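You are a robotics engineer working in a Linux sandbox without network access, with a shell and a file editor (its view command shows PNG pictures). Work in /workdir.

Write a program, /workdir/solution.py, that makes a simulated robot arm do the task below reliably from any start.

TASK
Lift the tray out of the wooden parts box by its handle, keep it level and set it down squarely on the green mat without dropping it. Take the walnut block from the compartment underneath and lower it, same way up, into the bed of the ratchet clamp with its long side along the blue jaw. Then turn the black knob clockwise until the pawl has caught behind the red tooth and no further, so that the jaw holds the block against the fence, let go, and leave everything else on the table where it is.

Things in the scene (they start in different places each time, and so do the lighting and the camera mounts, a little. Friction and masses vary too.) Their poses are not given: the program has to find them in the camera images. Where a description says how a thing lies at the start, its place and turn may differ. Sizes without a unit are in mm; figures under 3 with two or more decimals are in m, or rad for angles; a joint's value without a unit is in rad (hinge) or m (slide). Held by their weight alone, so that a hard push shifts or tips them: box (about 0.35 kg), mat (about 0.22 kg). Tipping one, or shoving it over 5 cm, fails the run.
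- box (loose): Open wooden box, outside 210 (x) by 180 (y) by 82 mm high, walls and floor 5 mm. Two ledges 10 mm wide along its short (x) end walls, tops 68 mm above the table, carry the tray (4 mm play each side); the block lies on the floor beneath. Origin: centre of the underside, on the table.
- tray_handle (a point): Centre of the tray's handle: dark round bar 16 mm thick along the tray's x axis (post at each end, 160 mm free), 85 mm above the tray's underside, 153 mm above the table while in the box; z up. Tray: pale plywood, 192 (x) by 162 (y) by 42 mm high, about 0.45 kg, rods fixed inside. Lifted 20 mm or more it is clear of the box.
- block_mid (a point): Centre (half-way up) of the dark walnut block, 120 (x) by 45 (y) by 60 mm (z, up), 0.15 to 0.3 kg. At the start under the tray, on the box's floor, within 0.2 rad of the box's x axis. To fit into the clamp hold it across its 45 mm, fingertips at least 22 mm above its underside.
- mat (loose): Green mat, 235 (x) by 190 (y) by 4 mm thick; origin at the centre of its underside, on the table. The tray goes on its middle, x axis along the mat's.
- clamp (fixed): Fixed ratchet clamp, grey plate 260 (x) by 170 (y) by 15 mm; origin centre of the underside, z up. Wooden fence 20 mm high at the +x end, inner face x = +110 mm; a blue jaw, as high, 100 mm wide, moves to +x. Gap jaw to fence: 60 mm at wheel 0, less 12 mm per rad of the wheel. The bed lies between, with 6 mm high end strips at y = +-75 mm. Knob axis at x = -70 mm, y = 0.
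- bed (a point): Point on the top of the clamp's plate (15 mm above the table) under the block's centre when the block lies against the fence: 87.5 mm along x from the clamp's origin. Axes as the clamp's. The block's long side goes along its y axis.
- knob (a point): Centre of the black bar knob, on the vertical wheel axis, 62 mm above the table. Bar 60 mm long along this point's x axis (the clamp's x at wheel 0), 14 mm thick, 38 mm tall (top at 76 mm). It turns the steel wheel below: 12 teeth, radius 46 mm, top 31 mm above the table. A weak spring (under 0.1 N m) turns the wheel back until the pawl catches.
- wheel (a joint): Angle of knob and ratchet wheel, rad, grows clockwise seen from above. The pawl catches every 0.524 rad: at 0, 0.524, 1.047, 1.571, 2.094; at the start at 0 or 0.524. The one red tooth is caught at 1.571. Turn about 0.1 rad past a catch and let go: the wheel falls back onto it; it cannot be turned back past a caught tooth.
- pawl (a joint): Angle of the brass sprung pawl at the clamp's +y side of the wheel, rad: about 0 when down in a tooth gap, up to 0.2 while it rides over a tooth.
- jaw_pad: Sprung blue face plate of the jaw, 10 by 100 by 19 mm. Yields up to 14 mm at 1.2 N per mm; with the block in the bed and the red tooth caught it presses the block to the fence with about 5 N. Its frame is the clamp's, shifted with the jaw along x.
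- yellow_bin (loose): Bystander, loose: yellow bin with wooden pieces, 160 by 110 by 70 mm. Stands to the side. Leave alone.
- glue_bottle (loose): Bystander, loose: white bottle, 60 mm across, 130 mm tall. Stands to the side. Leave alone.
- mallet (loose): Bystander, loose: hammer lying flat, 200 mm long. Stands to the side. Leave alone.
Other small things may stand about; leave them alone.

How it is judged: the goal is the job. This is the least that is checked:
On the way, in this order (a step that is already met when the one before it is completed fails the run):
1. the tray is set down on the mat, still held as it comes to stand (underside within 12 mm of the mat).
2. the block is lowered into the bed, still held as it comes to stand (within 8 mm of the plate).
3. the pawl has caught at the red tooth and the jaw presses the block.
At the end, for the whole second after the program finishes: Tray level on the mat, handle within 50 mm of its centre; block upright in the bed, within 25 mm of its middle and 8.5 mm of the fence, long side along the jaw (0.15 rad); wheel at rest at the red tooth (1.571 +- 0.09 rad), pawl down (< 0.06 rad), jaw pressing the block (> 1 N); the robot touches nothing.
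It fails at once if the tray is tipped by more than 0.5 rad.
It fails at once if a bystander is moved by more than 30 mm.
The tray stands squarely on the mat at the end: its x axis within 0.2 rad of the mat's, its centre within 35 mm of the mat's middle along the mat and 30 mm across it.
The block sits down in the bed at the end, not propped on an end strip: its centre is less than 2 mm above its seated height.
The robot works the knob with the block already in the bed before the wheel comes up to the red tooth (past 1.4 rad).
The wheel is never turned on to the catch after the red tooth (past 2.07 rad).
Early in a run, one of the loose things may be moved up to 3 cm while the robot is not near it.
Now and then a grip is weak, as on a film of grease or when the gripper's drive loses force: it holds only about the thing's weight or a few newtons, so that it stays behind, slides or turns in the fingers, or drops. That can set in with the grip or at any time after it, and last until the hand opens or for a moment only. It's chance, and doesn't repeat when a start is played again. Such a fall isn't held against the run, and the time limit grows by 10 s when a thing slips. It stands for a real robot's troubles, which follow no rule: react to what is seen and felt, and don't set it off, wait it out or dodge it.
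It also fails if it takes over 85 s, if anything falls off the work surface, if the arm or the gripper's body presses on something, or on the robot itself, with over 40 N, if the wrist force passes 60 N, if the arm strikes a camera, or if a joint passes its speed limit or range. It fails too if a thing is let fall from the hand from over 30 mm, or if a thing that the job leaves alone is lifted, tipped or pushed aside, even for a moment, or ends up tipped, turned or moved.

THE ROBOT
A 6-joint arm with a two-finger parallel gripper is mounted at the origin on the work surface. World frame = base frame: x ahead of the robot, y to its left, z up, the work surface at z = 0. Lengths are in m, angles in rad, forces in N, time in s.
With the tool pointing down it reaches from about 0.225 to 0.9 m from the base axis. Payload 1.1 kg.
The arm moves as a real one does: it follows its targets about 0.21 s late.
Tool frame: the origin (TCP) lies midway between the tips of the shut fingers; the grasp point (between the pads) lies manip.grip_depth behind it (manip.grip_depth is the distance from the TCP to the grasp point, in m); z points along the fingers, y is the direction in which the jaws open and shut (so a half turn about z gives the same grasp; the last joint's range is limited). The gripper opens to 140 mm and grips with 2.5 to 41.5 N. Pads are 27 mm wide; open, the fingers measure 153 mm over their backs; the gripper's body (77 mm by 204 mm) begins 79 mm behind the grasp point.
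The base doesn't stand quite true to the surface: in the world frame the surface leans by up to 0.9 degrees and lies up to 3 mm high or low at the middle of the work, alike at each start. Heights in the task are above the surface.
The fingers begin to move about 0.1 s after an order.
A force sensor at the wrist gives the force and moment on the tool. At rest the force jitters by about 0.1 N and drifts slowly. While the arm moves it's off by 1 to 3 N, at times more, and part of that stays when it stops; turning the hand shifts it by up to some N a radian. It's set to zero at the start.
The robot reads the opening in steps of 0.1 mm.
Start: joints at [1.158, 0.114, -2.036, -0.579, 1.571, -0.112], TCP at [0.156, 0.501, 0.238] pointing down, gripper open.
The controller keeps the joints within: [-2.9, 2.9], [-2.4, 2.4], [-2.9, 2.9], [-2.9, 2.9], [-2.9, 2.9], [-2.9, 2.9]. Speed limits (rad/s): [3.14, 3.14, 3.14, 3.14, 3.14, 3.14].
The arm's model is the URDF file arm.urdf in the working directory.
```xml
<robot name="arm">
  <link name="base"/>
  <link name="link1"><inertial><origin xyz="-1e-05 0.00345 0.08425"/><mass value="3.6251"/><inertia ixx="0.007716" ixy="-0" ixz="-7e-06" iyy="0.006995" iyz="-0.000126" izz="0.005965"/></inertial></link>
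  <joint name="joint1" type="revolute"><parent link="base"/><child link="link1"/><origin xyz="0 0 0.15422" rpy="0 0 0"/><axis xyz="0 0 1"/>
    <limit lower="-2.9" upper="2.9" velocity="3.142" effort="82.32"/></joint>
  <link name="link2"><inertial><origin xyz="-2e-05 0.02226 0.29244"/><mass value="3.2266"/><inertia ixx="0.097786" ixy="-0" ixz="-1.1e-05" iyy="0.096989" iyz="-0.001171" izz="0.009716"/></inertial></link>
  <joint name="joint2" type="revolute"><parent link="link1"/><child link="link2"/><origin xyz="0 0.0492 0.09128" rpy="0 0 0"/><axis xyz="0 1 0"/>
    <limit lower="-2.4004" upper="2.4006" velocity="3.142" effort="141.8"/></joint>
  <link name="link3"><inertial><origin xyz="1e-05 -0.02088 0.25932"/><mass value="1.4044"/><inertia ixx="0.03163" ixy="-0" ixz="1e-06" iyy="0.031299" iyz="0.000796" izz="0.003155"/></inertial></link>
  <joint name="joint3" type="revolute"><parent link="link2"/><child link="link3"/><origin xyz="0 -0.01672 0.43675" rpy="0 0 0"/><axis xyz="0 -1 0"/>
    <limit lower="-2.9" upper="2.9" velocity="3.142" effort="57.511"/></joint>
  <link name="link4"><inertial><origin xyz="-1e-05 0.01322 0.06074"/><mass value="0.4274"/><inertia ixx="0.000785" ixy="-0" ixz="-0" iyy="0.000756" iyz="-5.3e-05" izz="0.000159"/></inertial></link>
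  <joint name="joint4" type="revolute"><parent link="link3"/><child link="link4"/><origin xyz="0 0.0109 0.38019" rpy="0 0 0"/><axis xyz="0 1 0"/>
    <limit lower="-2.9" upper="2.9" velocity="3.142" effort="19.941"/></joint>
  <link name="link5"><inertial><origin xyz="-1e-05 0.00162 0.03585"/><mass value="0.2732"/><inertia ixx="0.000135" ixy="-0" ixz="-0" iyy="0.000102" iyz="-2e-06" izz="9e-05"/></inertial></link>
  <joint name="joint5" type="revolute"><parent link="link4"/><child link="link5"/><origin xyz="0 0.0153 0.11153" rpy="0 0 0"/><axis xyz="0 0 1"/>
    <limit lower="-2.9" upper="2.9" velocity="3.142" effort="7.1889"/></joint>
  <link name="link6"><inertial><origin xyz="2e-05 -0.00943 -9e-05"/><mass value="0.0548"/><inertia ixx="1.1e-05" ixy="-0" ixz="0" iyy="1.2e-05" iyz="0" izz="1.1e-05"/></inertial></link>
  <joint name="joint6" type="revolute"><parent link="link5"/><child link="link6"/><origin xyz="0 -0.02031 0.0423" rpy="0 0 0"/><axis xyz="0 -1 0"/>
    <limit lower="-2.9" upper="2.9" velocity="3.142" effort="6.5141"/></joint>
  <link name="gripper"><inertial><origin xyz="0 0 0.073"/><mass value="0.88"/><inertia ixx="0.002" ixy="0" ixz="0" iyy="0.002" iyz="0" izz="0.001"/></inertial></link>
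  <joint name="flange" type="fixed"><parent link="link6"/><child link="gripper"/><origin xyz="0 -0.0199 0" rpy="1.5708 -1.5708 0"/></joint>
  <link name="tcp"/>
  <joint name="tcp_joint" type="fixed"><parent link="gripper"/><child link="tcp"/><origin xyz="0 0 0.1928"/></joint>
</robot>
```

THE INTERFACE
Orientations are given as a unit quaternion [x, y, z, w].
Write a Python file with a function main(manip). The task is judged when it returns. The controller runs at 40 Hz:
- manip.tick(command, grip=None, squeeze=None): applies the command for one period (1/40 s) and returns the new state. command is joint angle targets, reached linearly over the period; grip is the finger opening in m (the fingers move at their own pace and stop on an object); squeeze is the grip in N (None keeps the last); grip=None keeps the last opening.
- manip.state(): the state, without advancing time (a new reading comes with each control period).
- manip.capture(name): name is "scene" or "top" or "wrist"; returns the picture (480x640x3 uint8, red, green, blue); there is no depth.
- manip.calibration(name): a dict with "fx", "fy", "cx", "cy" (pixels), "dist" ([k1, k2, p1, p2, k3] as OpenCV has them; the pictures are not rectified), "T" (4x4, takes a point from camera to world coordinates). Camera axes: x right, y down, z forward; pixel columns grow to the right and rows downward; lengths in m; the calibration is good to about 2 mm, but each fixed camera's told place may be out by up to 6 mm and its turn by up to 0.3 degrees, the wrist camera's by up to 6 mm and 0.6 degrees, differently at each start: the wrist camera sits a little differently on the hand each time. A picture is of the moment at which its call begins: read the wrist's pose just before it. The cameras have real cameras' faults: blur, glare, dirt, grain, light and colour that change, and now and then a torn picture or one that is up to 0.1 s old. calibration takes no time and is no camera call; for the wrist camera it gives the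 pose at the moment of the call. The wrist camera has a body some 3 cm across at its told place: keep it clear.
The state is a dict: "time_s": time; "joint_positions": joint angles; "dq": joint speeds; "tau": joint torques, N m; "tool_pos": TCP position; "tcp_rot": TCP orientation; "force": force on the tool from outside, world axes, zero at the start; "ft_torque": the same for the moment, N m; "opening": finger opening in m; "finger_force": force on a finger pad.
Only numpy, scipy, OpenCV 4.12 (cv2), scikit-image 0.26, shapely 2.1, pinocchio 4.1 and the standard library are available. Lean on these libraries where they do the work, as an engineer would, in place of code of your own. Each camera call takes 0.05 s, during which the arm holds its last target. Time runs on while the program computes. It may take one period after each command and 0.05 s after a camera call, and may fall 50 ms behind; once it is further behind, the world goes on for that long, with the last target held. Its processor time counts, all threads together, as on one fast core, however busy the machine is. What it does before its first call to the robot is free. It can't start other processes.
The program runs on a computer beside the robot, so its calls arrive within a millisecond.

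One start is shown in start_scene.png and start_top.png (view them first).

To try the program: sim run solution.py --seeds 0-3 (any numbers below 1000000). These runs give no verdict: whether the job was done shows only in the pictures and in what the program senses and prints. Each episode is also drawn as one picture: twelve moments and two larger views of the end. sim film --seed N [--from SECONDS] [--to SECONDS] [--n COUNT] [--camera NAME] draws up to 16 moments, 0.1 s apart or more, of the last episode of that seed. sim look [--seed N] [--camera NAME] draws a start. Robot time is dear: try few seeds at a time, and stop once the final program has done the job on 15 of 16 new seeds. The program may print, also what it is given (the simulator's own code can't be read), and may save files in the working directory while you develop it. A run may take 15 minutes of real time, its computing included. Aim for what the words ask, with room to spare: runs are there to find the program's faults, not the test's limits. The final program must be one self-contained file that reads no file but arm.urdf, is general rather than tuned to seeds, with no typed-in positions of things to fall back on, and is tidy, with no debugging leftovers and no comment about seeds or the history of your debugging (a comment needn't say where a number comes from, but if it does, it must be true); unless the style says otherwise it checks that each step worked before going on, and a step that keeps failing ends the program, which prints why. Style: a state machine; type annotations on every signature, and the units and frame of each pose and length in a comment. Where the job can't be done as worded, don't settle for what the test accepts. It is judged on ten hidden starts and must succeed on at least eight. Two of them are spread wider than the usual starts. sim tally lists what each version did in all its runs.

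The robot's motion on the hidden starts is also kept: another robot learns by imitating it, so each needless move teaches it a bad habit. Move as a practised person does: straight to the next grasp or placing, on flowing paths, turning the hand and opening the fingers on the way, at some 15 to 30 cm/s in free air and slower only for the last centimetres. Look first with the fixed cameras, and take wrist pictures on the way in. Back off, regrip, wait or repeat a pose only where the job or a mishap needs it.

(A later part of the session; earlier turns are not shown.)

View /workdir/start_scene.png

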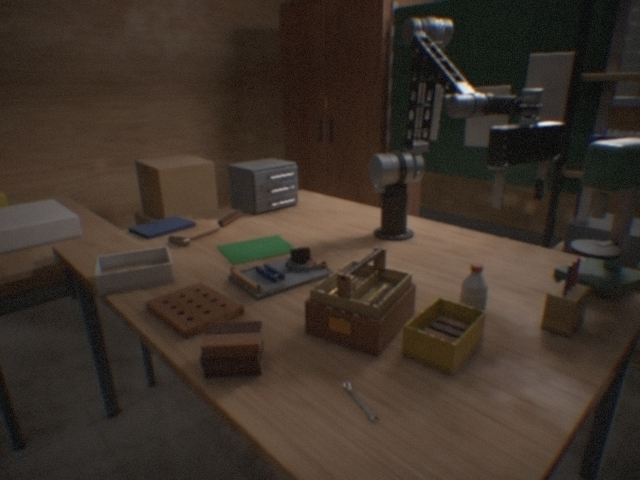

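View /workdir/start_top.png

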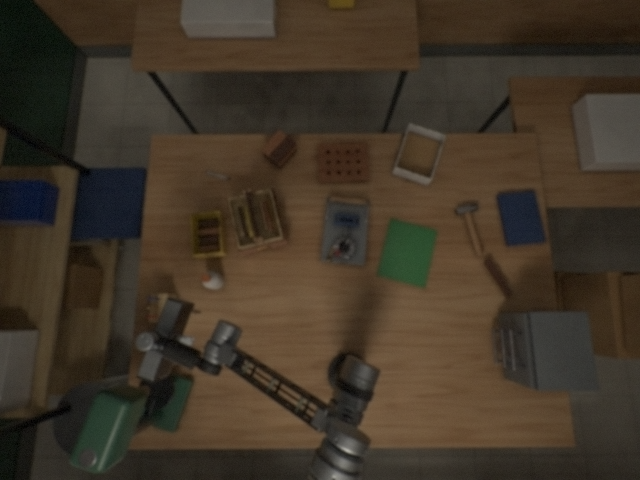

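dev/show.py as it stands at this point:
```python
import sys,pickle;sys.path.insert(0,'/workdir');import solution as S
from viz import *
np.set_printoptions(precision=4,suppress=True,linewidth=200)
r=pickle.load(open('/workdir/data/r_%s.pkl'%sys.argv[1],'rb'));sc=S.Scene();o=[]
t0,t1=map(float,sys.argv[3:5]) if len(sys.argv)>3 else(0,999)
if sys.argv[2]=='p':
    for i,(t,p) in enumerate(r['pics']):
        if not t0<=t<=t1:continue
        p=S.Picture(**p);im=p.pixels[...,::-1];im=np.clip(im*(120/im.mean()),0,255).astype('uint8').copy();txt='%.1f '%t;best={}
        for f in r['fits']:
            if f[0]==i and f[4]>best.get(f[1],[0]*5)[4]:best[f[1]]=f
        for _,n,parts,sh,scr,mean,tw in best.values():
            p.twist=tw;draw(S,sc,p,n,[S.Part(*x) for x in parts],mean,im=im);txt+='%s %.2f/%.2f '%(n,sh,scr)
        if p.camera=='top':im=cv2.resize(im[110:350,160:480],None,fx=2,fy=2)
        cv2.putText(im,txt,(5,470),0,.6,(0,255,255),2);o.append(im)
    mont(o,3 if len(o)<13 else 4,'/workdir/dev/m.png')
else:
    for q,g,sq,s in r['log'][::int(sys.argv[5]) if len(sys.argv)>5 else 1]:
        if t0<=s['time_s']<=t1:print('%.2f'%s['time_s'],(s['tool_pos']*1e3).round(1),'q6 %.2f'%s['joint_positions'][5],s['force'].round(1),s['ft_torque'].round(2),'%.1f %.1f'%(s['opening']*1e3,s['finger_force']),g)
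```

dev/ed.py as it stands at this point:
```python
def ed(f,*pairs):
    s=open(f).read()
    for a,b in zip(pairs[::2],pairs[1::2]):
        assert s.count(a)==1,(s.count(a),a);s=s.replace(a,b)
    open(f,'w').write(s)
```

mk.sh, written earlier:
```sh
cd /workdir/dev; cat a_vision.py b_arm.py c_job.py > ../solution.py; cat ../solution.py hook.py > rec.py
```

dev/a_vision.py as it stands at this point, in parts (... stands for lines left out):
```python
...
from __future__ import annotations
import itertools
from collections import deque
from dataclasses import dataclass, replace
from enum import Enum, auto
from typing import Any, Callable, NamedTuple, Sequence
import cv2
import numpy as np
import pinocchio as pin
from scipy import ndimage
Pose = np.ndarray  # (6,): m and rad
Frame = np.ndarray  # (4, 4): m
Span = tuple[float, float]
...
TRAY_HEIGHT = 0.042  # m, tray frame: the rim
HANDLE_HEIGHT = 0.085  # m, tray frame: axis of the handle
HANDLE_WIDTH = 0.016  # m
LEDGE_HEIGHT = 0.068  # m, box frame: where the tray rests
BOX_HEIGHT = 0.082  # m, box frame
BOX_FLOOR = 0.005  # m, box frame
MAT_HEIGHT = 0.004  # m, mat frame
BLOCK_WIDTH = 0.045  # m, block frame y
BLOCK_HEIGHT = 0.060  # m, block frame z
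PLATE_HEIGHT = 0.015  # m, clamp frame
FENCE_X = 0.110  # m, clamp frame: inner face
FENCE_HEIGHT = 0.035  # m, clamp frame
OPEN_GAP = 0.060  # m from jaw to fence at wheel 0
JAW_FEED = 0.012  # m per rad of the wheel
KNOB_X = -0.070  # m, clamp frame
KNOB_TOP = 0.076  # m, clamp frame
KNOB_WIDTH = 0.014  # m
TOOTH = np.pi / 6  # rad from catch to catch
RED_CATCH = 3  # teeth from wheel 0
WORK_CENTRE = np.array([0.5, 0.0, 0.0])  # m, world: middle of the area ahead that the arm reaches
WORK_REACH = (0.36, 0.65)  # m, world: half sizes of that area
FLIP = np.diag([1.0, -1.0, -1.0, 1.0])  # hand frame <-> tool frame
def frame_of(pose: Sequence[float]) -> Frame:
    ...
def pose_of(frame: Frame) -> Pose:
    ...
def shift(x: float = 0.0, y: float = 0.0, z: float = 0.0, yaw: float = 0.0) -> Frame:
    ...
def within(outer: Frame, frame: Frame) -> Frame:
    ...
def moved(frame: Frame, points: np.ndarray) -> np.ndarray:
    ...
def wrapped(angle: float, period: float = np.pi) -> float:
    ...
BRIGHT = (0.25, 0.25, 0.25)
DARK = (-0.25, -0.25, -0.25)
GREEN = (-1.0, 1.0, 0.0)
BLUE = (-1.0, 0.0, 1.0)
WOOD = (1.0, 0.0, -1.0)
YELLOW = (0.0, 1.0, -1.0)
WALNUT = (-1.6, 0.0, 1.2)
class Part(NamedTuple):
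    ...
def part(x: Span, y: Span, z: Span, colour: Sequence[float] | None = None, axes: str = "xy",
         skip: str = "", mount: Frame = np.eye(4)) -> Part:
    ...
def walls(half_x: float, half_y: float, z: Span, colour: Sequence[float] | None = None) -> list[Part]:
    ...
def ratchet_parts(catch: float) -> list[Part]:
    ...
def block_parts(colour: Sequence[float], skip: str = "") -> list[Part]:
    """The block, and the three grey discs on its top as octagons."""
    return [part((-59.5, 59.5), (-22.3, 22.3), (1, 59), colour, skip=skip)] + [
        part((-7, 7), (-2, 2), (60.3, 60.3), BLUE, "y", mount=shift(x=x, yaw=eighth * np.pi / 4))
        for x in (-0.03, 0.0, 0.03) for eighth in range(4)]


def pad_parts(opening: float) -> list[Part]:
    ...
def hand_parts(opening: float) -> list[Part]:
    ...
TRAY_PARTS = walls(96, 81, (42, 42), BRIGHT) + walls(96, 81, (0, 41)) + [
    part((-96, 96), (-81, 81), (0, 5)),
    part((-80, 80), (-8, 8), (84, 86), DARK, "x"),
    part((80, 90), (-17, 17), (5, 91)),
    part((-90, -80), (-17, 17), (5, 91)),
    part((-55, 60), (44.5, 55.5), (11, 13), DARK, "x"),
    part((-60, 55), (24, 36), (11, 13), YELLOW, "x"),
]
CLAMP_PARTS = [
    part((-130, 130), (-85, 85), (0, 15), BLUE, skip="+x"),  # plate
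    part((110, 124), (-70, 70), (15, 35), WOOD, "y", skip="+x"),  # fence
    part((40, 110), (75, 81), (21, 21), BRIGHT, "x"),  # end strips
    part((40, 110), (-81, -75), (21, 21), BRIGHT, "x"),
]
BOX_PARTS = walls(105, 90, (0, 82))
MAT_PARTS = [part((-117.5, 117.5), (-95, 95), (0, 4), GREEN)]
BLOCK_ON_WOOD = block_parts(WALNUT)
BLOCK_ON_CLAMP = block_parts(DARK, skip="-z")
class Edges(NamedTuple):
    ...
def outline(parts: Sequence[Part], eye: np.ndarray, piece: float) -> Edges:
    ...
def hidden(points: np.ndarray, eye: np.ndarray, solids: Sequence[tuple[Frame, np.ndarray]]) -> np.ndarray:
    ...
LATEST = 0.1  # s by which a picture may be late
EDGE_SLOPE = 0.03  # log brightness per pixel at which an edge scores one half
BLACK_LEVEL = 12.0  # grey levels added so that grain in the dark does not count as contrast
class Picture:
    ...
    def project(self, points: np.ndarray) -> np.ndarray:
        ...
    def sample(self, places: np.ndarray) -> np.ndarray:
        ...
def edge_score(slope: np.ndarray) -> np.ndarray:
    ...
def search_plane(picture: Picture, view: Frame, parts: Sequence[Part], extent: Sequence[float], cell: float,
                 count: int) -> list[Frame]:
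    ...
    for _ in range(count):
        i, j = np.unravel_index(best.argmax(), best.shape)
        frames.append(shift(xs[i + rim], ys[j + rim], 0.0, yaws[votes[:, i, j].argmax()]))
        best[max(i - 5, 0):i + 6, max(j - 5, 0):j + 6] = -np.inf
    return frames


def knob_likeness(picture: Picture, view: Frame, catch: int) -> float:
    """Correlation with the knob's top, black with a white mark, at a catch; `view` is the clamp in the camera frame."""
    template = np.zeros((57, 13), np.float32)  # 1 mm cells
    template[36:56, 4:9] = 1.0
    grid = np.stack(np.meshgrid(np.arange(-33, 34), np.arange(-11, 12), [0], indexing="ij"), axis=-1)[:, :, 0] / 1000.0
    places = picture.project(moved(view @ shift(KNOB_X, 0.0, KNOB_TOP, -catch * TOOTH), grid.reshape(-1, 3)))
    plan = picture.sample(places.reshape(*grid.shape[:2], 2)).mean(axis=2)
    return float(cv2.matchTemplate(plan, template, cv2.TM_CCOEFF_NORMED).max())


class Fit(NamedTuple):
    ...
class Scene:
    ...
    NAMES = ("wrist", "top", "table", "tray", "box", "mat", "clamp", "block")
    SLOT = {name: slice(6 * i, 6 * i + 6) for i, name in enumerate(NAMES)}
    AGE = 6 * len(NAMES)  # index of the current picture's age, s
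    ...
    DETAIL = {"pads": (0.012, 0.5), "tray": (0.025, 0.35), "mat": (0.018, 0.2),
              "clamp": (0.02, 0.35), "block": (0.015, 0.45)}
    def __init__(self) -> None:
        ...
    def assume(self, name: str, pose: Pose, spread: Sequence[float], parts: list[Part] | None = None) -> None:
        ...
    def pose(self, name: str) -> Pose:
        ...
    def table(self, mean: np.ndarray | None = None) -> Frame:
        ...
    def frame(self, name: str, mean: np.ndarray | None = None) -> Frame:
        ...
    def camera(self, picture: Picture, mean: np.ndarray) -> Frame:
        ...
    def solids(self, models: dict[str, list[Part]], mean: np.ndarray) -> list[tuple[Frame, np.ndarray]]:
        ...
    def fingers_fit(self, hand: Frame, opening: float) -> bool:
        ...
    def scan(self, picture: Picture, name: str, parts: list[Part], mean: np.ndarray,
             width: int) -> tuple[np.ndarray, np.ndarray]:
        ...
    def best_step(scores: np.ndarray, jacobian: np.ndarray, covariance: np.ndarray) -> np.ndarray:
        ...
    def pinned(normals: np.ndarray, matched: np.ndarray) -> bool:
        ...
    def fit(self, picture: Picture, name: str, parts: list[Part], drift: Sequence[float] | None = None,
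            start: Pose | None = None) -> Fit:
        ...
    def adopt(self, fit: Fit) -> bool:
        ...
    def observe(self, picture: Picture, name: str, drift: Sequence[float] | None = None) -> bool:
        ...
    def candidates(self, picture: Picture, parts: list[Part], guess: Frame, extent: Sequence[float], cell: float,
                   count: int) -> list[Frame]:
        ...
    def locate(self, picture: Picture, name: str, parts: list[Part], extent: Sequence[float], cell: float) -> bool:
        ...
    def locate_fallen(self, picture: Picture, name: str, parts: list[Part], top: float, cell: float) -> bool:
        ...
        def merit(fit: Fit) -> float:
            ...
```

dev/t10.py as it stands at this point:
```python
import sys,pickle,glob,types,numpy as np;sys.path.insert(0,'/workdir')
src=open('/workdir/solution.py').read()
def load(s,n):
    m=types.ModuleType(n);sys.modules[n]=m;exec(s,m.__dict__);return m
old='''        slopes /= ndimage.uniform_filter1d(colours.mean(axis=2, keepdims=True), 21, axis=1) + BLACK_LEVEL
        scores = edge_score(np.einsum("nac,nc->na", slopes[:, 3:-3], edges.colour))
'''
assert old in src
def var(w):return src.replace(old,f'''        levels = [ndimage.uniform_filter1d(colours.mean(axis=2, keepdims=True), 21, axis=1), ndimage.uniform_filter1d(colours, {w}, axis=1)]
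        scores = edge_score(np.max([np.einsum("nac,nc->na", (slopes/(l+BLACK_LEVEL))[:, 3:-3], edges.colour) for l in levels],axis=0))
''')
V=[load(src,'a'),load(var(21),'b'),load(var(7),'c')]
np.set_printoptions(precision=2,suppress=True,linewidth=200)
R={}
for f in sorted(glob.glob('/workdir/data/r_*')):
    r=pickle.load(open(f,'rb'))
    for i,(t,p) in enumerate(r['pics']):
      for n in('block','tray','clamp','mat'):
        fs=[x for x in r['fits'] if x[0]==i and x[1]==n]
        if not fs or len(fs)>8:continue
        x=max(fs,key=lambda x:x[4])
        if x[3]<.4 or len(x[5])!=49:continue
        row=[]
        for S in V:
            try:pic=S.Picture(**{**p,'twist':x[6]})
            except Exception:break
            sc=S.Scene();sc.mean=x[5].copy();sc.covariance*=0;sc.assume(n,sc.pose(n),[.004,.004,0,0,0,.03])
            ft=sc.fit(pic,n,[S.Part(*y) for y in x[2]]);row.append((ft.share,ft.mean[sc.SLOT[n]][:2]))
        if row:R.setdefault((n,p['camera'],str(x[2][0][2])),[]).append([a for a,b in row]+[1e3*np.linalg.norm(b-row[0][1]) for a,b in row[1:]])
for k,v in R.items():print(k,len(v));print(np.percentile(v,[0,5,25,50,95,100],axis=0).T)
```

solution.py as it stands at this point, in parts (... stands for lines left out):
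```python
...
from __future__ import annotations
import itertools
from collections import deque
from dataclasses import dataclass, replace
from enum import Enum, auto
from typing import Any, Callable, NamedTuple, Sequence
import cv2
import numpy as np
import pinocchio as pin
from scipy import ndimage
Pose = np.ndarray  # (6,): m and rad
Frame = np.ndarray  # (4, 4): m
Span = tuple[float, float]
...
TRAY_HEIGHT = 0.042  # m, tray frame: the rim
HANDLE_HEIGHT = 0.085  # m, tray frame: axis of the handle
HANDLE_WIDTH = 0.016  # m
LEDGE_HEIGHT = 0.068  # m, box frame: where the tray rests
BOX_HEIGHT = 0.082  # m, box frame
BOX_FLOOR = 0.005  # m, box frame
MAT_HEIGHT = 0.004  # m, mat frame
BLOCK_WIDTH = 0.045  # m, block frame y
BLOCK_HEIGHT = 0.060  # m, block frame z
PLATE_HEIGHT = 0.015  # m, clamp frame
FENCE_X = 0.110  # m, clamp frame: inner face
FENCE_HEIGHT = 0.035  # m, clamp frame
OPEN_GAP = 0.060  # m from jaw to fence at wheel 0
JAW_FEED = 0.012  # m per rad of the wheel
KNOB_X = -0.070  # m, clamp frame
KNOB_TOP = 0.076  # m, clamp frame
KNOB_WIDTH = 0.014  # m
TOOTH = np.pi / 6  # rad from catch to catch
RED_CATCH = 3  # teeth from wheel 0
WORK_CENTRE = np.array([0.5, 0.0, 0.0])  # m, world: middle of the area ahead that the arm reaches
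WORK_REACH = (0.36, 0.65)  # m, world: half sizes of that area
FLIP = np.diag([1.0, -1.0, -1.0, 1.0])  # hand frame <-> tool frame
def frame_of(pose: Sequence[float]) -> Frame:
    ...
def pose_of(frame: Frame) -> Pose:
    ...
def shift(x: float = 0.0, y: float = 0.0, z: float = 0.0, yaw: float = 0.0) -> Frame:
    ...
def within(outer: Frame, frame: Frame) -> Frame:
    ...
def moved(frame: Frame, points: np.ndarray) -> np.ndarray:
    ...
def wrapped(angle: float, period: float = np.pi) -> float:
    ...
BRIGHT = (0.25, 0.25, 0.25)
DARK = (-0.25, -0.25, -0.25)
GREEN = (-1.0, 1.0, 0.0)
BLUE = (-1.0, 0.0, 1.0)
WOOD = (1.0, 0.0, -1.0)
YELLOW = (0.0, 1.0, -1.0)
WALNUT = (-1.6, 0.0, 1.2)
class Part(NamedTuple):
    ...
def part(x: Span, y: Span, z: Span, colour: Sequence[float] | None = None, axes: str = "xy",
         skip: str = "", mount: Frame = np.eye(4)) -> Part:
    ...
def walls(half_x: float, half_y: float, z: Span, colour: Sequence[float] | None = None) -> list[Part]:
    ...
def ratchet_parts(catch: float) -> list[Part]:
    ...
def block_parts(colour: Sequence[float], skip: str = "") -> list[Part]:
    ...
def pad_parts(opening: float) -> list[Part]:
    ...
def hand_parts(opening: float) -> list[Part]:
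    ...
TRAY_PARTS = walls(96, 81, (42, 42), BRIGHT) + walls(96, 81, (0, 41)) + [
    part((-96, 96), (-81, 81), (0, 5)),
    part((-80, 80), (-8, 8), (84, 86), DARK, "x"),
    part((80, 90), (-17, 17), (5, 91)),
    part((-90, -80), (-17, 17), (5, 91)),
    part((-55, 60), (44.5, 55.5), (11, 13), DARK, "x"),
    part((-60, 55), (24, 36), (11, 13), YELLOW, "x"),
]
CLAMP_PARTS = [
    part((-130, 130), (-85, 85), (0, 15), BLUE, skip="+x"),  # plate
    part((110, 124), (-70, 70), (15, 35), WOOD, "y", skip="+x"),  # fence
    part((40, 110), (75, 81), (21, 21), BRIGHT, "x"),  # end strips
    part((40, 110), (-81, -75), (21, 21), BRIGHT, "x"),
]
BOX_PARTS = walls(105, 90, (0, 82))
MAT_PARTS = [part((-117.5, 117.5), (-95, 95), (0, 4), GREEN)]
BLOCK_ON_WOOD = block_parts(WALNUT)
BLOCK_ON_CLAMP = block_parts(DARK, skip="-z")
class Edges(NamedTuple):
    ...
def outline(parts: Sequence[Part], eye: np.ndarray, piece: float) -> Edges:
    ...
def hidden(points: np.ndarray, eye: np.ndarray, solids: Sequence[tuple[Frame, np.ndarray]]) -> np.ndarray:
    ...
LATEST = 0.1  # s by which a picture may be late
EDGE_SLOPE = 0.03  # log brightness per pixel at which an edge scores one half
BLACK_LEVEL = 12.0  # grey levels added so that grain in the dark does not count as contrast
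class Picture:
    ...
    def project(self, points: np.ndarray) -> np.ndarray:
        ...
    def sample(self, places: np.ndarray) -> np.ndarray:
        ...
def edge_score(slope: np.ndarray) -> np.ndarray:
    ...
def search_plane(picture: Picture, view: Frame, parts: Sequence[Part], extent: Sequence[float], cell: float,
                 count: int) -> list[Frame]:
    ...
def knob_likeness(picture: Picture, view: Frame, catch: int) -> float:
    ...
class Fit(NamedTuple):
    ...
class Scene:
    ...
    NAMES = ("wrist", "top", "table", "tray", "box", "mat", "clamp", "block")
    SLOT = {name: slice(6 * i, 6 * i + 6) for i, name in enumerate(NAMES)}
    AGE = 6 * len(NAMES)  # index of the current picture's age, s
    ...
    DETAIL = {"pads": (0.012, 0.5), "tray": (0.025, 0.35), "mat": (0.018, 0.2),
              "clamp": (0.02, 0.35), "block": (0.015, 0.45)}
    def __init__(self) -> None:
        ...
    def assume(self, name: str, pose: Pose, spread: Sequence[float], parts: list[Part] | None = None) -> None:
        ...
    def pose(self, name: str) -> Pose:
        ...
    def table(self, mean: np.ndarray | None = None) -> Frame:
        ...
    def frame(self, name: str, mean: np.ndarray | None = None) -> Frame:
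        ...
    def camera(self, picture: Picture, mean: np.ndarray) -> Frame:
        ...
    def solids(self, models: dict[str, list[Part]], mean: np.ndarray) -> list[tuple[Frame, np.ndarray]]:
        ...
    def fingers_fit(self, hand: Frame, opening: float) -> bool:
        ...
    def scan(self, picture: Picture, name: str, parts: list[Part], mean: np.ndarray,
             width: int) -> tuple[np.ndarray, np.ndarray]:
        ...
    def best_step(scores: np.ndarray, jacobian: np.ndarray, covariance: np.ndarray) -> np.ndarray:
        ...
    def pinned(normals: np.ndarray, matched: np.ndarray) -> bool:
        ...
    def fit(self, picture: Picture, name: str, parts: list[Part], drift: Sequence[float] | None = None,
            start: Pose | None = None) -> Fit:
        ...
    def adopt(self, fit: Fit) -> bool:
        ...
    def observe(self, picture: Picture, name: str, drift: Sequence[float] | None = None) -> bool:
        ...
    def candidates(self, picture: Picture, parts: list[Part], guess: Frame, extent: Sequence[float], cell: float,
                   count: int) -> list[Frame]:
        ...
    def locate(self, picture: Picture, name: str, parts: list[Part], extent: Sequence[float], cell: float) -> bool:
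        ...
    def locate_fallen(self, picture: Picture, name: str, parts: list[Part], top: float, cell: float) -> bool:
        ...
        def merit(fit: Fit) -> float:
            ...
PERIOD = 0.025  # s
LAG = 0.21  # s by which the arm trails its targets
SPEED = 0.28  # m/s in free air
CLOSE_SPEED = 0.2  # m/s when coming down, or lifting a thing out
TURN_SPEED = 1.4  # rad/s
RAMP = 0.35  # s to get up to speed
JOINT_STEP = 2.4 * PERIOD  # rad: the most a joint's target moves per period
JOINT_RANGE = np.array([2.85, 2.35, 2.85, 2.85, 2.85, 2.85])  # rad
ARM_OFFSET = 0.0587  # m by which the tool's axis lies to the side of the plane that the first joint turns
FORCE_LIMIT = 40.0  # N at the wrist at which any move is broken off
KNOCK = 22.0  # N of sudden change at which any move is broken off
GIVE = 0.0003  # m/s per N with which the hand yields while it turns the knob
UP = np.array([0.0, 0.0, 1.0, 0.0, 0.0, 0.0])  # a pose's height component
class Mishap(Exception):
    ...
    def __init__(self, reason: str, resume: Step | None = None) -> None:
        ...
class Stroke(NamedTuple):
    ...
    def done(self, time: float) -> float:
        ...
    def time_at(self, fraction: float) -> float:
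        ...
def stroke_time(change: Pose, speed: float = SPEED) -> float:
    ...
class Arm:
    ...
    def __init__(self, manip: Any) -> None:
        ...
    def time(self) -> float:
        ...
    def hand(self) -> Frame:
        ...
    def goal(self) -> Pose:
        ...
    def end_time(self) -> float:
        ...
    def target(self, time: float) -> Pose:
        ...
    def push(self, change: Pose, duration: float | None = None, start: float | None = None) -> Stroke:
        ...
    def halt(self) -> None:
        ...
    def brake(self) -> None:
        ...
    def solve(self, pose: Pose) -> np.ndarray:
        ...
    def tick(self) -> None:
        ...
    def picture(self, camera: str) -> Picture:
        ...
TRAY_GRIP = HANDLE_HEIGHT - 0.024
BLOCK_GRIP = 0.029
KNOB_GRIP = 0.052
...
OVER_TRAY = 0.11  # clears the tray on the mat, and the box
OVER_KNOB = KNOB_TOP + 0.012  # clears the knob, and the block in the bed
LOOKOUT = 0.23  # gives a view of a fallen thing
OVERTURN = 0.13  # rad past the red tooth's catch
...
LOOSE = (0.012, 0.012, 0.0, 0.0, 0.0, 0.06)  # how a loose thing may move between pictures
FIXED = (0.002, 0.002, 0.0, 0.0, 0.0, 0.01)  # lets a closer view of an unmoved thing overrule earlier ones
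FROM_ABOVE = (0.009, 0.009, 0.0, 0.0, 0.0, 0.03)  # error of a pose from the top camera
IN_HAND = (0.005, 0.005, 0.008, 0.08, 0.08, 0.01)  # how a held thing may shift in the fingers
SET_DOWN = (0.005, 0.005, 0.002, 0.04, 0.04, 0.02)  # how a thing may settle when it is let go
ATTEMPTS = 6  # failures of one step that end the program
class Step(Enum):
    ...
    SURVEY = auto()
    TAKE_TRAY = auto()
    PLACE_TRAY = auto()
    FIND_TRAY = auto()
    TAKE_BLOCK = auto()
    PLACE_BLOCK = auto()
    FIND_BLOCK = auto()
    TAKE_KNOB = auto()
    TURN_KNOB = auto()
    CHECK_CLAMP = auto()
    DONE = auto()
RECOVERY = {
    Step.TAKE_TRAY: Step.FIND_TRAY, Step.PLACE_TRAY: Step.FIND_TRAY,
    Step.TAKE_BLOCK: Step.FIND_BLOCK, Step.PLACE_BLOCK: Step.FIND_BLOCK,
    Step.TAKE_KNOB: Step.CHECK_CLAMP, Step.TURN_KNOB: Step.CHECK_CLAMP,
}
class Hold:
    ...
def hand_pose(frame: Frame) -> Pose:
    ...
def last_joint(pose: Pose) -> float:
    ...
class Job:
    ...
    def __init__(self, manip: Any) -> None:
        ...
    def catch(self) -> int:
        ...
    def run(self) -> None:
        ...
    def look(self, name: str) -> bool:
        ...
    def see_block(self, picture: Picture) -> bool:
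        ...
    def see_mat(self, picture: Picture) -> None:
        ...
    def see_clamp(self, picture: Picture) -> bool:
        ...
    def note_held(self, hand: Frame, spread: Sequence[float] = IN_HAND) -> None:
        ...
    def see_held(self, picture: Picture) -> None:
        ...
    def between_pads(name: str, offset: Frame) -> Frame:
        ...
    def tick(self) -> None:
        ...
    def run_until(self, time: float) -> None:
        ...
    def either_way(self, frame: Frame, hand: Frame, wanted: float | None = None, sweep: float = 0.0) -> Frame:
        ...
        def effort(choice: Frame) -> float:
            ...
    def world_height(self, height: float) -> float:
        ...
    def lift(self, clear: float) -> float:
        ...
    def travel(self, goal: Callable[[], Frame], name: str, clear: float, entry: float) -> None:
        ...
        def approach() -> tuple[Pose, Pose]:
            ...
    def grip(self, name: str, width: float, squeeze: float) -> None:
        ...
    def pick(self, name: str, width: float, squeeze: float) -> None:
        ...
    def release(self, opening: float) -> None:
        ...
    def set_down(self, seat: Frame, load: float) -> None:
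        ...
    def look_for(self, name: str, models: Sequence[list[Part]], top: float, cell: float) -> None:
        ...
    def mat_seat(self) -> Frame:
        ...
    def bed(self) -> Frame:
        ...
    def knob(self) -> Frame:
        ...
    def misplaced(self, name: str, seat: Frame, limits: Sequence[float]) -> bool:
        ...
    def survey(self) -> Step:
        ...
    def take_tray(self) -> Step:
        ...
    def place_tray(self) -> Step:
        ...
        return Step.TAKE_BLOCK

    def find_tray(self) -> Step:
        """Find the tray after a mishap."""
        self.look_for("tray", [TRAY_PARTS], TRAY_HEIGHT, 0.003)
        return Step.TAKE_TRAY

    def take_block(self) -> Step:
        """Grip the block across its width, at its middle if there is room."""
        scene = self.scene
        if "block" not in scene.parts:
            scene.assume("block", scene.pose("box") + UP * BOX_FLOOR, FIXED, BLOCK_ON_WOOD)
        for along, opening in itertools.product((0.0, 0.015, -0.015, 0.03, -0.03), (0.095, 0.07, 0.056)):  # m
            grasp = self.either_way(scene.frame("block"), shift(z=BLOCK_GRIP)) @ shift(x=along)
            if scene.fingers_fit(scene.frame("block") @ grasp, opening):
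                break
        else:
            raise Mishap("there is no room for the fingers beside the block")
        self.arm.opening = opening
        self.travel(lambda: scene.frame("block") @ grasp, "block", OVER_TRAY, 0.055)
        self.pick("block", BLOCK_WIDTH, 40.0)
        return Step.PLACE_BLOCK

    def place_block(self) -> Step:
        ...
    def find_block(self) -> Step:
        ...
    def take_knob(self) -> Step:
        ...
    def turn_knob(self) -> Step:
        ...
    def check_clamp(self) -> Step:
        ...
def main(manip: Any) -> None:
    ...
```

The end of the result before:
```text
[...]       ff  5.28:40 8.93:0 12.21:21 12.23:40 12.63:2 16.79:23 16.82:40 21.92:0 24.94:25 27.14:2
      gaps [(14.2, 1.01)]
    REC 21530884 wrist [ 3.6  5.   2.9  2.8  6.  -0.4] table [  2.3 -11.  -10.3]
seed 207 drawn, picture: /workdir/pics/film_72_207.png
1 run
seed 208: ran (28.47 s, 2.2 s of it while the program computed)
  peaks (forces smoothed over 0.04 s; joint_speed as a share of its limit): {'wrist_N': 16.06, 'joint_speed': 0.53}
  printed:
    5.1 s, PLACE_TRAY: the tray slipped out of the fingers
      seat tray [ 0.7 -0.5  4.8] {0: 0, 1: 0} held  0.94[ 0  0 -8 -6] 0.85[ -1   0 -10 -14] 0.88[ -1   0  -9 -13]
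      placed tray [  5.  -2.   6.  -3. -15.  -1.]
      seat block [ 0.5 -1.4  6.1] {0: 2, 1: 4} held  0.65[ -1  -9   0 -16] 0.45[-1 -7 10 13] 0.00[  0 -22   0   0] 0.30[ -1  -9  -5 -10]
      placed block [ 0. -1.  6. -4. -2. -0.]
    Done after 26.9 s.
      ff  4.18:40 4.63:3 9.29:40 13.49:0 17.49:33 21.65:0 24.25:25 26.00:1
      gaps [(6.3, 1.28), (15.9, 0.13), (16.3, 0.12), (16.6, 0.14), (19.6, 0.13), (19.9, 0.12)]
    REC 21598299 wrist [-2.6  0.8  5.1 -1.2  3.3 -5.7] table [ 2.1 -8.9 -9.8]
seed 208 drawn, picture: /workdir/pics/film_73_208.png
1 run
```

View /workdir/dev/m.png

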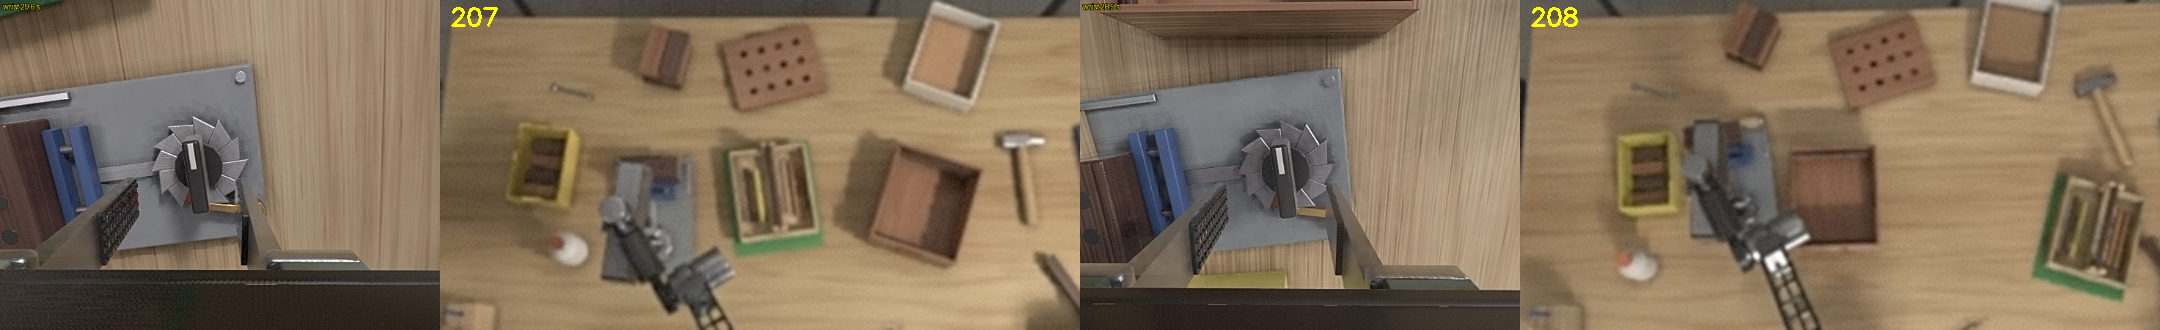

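```bash
cd /workdir; python dev/show.py 21598299 l 17.2 18.4 3; python dev/show.py 21598299 l 21.0 21.8 3;  python dev/show.py 21598299 p 15 23
```

View /workdir/dev/m.png

```text
17.27 [515.1  89.9  37.2] q6 0.20 [-1.1  1.2  0.4] [-0.02 -0.   -0.03] 90.3 0.0 0.0
17.34 [515.6  89.7  36.9] q6 0.20 [-1.1  1.5  0.6] [-0.02 -0.01 -0.02] 76.6 0.0 0.0
17.42 [515.8  89.5  36.7] q6 0.20 [-1.2  1.5  0.8] [-0.03 -0.01 -0.03] 60.8 0.0 0.0
17.49 [515.9  89.5  36.5] q6 0.20 [-1.6  6.   2.6] [ 0.29  0.18 -0.19] 44.9 33.3 0.0
17.57 [516.   89.4  36.5] q6 0.20 [-2.8  1.8  3.5] [-0.07  0.37 -0.04] 44.9 39.8 0.0
17.64 [516.1  89.4  36.5] q6 0.20 [-3.1  1.7  4. ] [-0.08  0.38 -0.03] 44.9 39.8 0.0
17.72 [516.2  89.4  36.5] q6 0.20 [-3.   1.4  3.6] [-0.07  0.34 -0.03] 44.9 39.8 0.0
17.79 [516.   89.4  36.5] q6 0.20 [-0.2  1.  -1. ] [-0.04 -0.13 -0.03] 44.9 39.8 0.0
17.87 [514.6  89.1  37.8] q6 0.20 [-0.6  1.2 -3.4] [-0.04 -0.1  -0.02] 44.9 39.8 0.0
17.94 [514.1  89.   43.6] q6 0.20 [ 0.5  0.7 -2.5] [-0.05 -0.08 -0.03] 44.9 39.8 0.0
18.02 [514.6  89.   53.9] q6 0.20 [-0.7  1.4 -3.2] [-0.03 -0.11 -0.02] 44.9 39.8 0.0
18.09 [515.2  89.1  66.7] q6 0.20 [-0.9  1.  -3. ] [-0.04 -0.1  -0.02] 44.9 39.8 0.0
18.17 [515.6  89.1  80.8] q6 0.20 [-0.4  2.3 -2.5] [-0.04 -0.1  -0.03] 44.9 39.8 0.0
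18.24 [515.9  89.1  95.4] q6 0.20 [-0.5  1.7 -2.7] [-0.04 -0.09 -0.02] 44.9 39.8 0.0
18.32 [516.   89.1 110.2] q6 0.20 [-1.4  2.4 -2.4] [-0.03 -0.07 -0.02] 44.9 39.8 0.0
18.39 [516.3  89.2 124.5] q6 0.20 [-1.9  1.6 -2. ] [-0.05 -0.07 -0.02] 44.9 39.8 0.0
21.05 [635.8 331.9  54.1] q6 1.84 [-0.4  2.8 -3.2] [-0.11 -0.   -0.03] 44.9 39.8 0.0
21.12 [636.  331.9  52. ] q6 1.84 [-0.9  1.8  0.5] [-0.02  0.11 -0.01] 44.9 39.8 0.0
21.20 [636.8 332.2  51.4] q6 1.84 [-0.9  2.   3.2] [0.12 0.18 0.03] 44.9 39.8 0.0
21.27 [637.2 332.3  51.1] q6 1.84 [-1.3  1.6  5.1] [0.18 0.21 0.06] 44.9 39.8 0.0
21.35 [637.2 332.3  51.1] q6 1.84 [-1.4  1.7  5.2] [0.18 0.24 0.05] 44.9 39.8 0.0
21.43 [637.2 332.4  51.2] q6 1.84 [-0.6  3.1  3.7] [ 0.35  0.03 -0.01] 44.9 39.8 0.0
21.55 [637.1 332.4  51.4] q6 1.84 [0.5 4.  2.3] [ 0.49 -0.21 -0.08] 44.9 39.8 0.062
21.62 [637.  332.3  51.4] q6 1.84 [0.7 3.6 2.2] [ 0.46 -0.24 -0.08] 44.9 39.8 0.062
21.70 [636.4 331.7  50.9] q6 1.84 [-0.1  3.3  0.7] [-0.02  0.01 -0.02] 53.7 0.0 0.062
21.77 [636.4 331.7  50.9] q6 1.84 [-0.3  3.1  0.8] [-0.02  0.01 -0.04] 60.3 0.0 0.062
```

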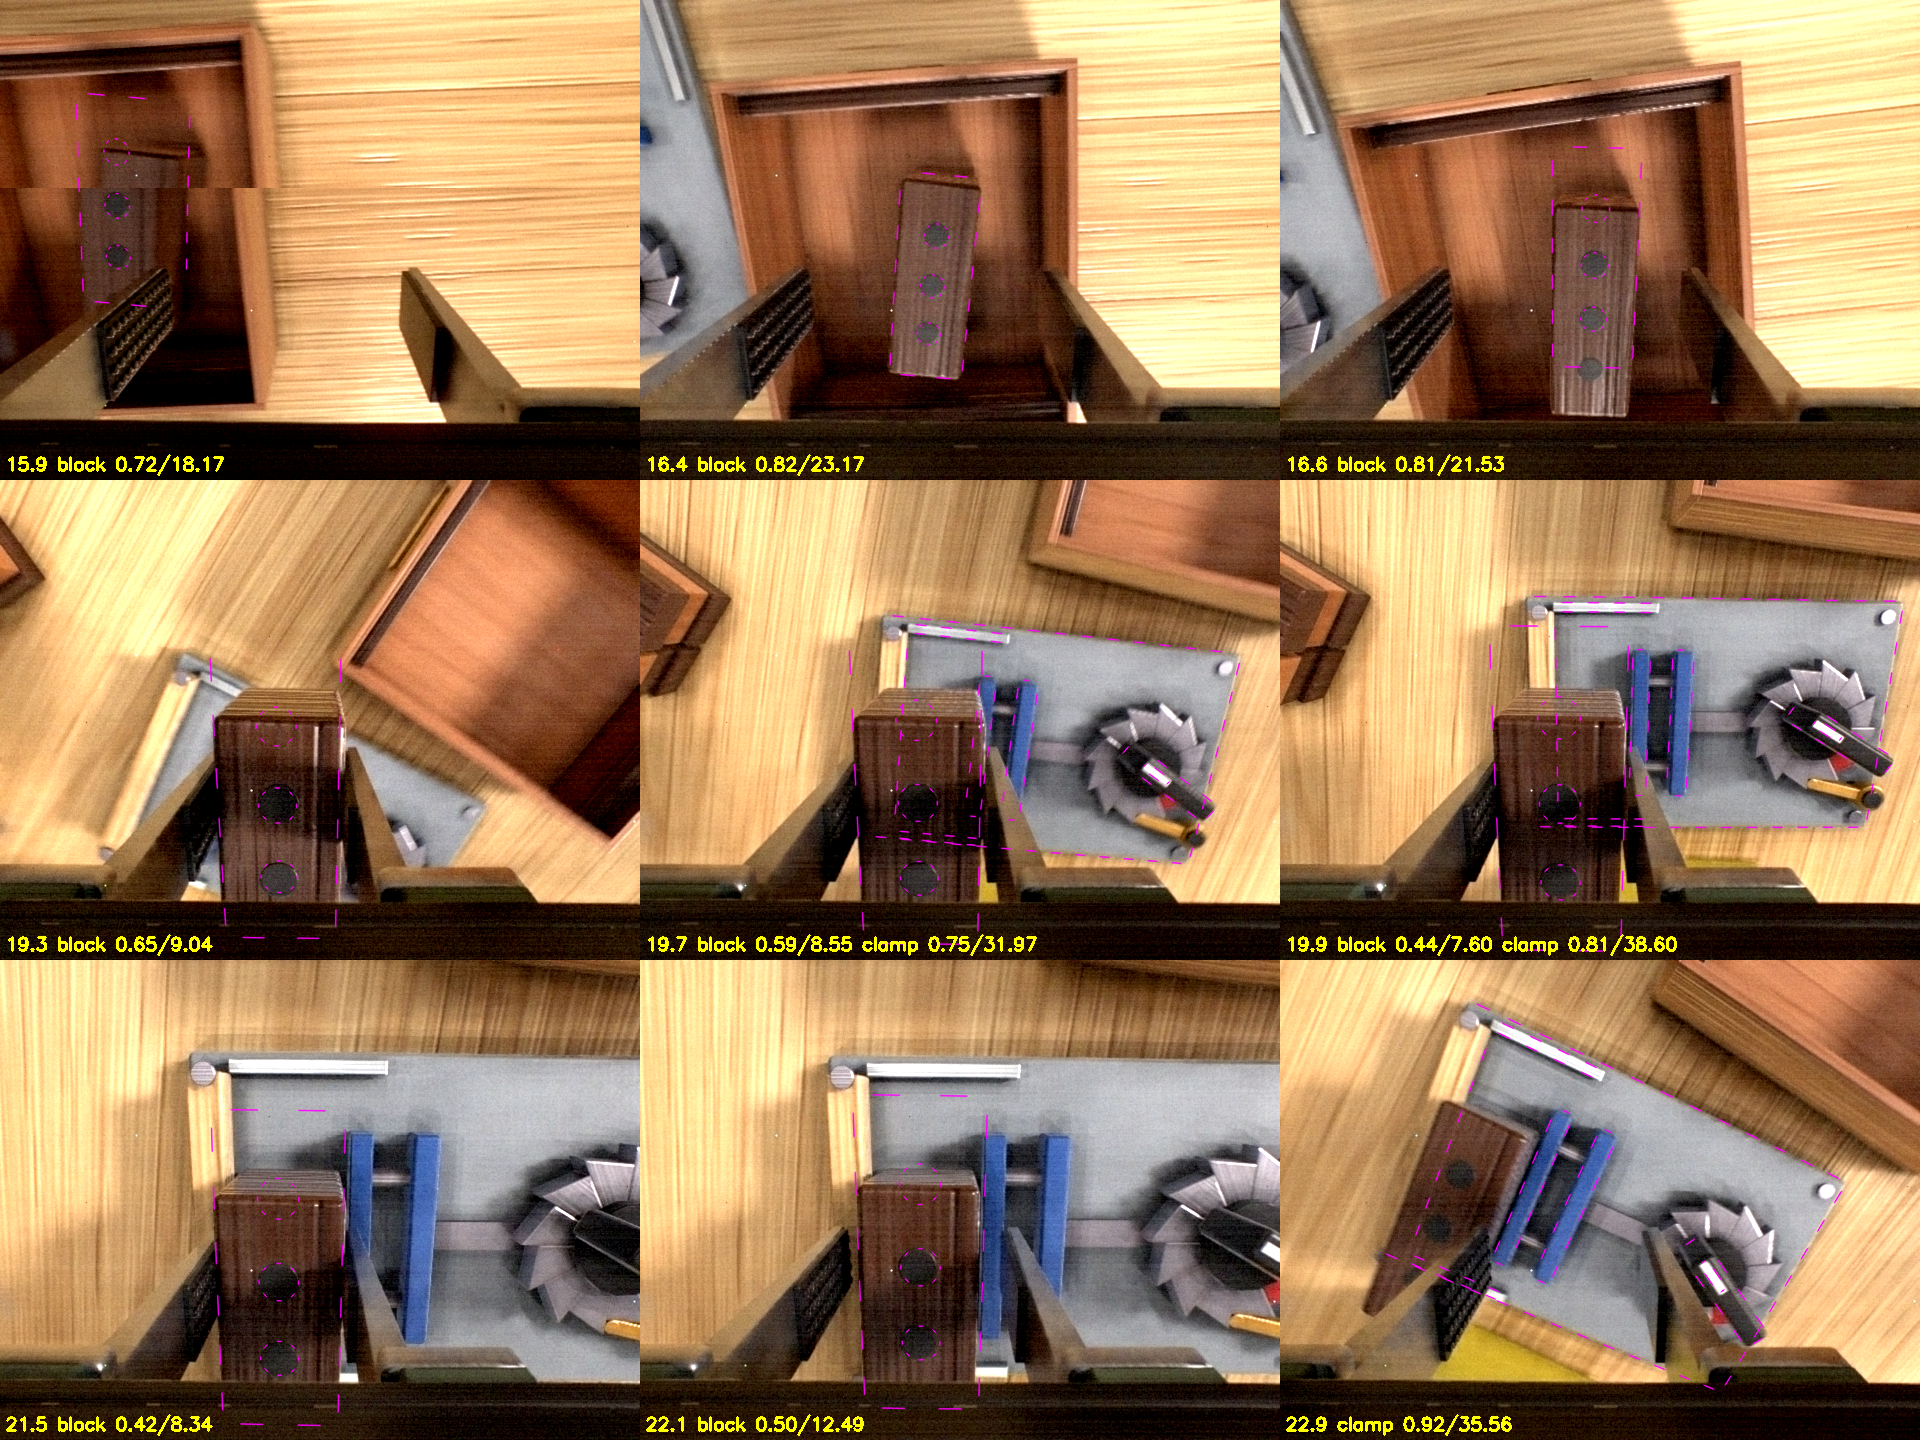

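```bash
cd /workdir/dev; python - <<'E'
from ed import ed
ed('a_vision.py','''PLATE_HEIGHT = 0.015''','''DISC_PITCH = 0.030  # m, block frame x: from one disc on its top to the next
PLATE_HEIGHT = 0.015''',
'for x in (-0.03, 0.0, 0.03) for eighth','for x in (-DISC_PITCH, 0.0, DISC_PITCH) for eighth',
'''def knob_likeness(''','''def plan_view(picture: Picture, view: Frame, half_x: int, half_y: int) -> np.ndarray:
    """The xy plane of `view` (camera frame) in 1 mm cells, out to the given half sizes (mm)."""
    cells = np.meshgrid(np.arange(-half_x, half_x + 1), np.arange(-half_y, half_y + 1), [0], indexing="ij")
    places = picture.project(moved(view, np.stack(cells, axis=-1).reshape(-1, 3) / 1000.0))
    return picture.sample(places.reshape(2 * half_x + 1, 2 * half_y + 1, 2))


def disc_likeness(picture: Picture, view: Frame) -> float:
    """Correlation, in hue or in brightness, with one of the block's discs at `view` (camera frame)."""
    template = cv2.circle(np.zeros((23, 23), np.float32), (11, 11), 7, 1.0, cv2.FILLED)
    plan = np.log(plan_view(picture, view, 14, 14) + BLACK_LEVEL)
    return max(float(cv2.matchTemplate(cv2.blur(plan @ np.float32(colour), (3, 3)), template,
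                                       cv2.TM_CCOEFF_NORMED).max()) for colour in (BLUE, DARK, BRIGHT))


def knob_likeness(''',
'''    grid = np.stack(np.meshgrid(np.arange(-33, 34), np.arange(-11, 12), [0], indexing="ij"), axis=-1)[:, :, 0] / 1000.0
    places = picture.project(moved(view @ shift(KNOB_X, 0.0, KNOB_TOP, -catch * TOOTH), grid.reshape(-1, 3)))
    plan = picture.sample(places.reshape(*grid.shape[:2], 2)).mean(axis=2)
''','''    plan = plan_view(picture, view @ shift(KNOB_X, 0.0, KNOB_TOP, -catch * TOOTH), 33, 11).mean(axis=2)
''')
E
sh mk.sh; cat > t11.py <<'E'
import sys,pickle,glob,numpy as np;sys.path.insert(0,'/workdir');import solution as S
np.set_printoptions(precision=2,suppress=True,linewidth=200)
A=[];post=[]
for f in sorted(glob.glob('/workdir/data/r_*')):
    r=pickle.load(open(f,'rb'))
    for t,n in r.get('steps',[]):
        if n in('take_block','take_knob'):
            i=max(i for i,(tt,p) in enumerate(r['pics']) if tt<=t+.001)
            fs=[x for x in r['fits'] if x[0]==i]
            if 0<len(fs)<4:post.append(' '.join('%s%.2f'%(x[1][0],x[3]) for x in fs))
    for i,(t,p) in enumerate(r['pics']):
        fs=[x for x in r['fits'] if x[0]==i and x[1]=='block']
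        if not fs or p['camera']!='wrist':continue
        x=max(fs,key=lambda x:x[4])
        if x[3]<.4 or len(x[5])!=49:continue
        pic=S.Picture(**{**p,'twist':x[6]});sc=S.Scene();cam=sc.camera(pic,x[5]);fr=sc.frame('block',x[5])
        sp=[fr@S.shift(k*.03,0,.06) for k in range(-2,3)]
        l=np.array([S.disc_likeness(pic,S.within(cam,s)) for s in sp])
        h=S.hidden(np.array([s[:3,3] for s in sp]),cam[:3,3],[(pic.hand@q.frame,q.half) for q in S.hand_parts(pic.opening)])
        l[h]=np.nan;A.append(l)
        if np.nanmin(l[1:4])<.7 or np.nanmax(np.r_[l[[0,4]],0])>.55:print(f[-12:],i,round(t,1),round(x[3],2),l)
print(np.nanpercentile(A,[0,5,50,95,100],axis=0),len(A));print(post)
E
python t11.py
```

```text
17732983.pkl 11 7.9 1.0 [0.37 0.28 0.38 0.48 0.45]
17732983.pkl 12 8.4 0.71 [ nan 0.42 0.4  0.54 0.61]
17732983.pkl 13 8.9 0.82 [ nan  nan  nan 0.37 0.33]
17732983.pkl 15 11.6 1.0 [ nan  nan 0.6  0.7  0.46]
17732983.pkl 16 12.1 1.0 [ nan  nan 0.63 0.7  0.47]
18709082.pkl 12 8.1 0.87 [0. 0. 0. 0. 0.]
18710128.pkl 12 11.0 0.61 [ nan 0.46 0.27 0.26 0.51]
18710744.pkl 12 9.0 0.76 [0.   0.   0.   0.   0.17]
18713857.pkl 12 8.4 0.52 [ nan  nan  nan 0.31 0.27]
18713857.pkl 13 8.8 0.67 [0.2 0.  0.  0.  0. ]
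18872293.pkl 10 10.6 0.44 [0.23 0.61 0.41 0.91 0.42]
19098236.pkl 12 9.3 0.51 [ nan 0.22 0.89 0.9  0.85]
19098236.pkl 13 9.7 0.76 [0.24 0.89 0.9  0.83 0.57]
19428226.pkl 11 9.4 0.67 [0.37 0.9  0.9  0.9  0.6 ]
19428226.pkl 12 9.7 0.93 [ nan 0.9  0.91 0.9  0.58]
19534209.pkl 10 9.8 0.56 [ nan  nan 0.88 0.32 0.45]
19632021.pkl 13 13.1 0.48 [0.52 0.53 0.53 0.53 0.18]
19632021.pkl 14 15.6 0.48 [0.53 0.52 0.53 0.52 0.5 ]
19632021.pkl 15 18.5 0.48 [0.51 0.53 0.53 0.54 0.17]
19632021.pkl 16 21.4 0.46 [0.52 0.53 0.53 0.53 0.26]
19689608.pkl 16 15.3 0.57 [ nan 0.89 0.89 0.44 0.26]
20092681.pkl 19 23.7 0.41 [0.36 0.46 0.86 0.85 0.73]
20092681.pkl 33 47.9 0.48 [0.38 0.56 0.48 0.57 0.3 ]
20897955.pkl 12 14.0 0.54 [ nan 0.89 0.89 0.41 0.17]
21229517.pkl 10 10.6 0.47 [ nan 0.66 0.74 0.83 0.27]
21530884.pkl 10 10.6 0.46 [0.35 0.4  0.38 0.45 0.28]
21530884.pkl 13 14.3 0.98 [0.27 0.78 0.7  0.78 0.48]
21530884.pkl 14 15.5 0.93 [0.24 0.78 0.7  0.77 0.49]
21598299.pkl 14 15.9 0.72 [ nan 0.86 0.87 0.41 0.46]
21598299.pkl 16 16.6 0.81 [ nan 0.89 0.9  0.18 0.23]
21598299.pkl 17 19.3 0.65 [ nan  nan 0.87 0.24 0.52]
21598299.pkl 18 19.7 0.59 [ nan  nan 0.89 0.32 0.4 ]
21598299.pkl 19 19.9 0.44 [ nan  nan 0.89 0.21 0.38]
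21598299.pkl 20 21.5 0.42 [ nan  nan 0.88 0.27 0.48]
21598299.pkl 21 22.1 0.5 [ nan  nan 0.86 0.19 0.31]
[[0.   0.   0.   0.   0.  ]
 [0.17 0.41 0.56 0.37 0.18]
 [0.26 0.88 0.89 0.9  0.33]
 [0.48 0.91 0.92 0.93 0.52]
 [0.53 0.93 0.93 0.93 0.85]] 253
['b0.57', 'b1.00 c0.56', 't0.85 m0.00', 'b0.88', 't0.85 m0.00', 'b1.00', 't1.00 m0.00', 'b0.68', 't0.86 m0.00', 'b0.97', 't0.90 m1.00', 'b1.00', 't0.80 m0.85', 'b0.89', 't0.80 m1.00', 'b0.97', 't0.93 m1.00', 'b1.00', 't0.88 m1.00', 'b0.90', 't0.91 m0.81', 'b0.96', 't0.91 m1.00', 'b0.91', 't0.89 m1.00', 'b0.96', 't0.83 m1.00', 'b0.85', 't0.79 m1.00', 'b1.00', 't0.71 m1.00', 'b0.93', 't0.82 m1.00', 'b0.94', 't0.92 m1.00', 'b0.76', 't0.87 m1.00', 'b0.96', 't0.78 m0.95', 't0.90 m0.95', 'b0.77', 't0.85 m1.00', 'b0.77', 't0.70 m0.85', 't0.78 m0.57', 't0.95 m0.79', 'b0.68', 't0.90 m0.95', 'b0.95', 't0.87 m0.87', 't0.91 m1.00', 'b0.92', 't0.87 m0.83', 'b0.50']
```

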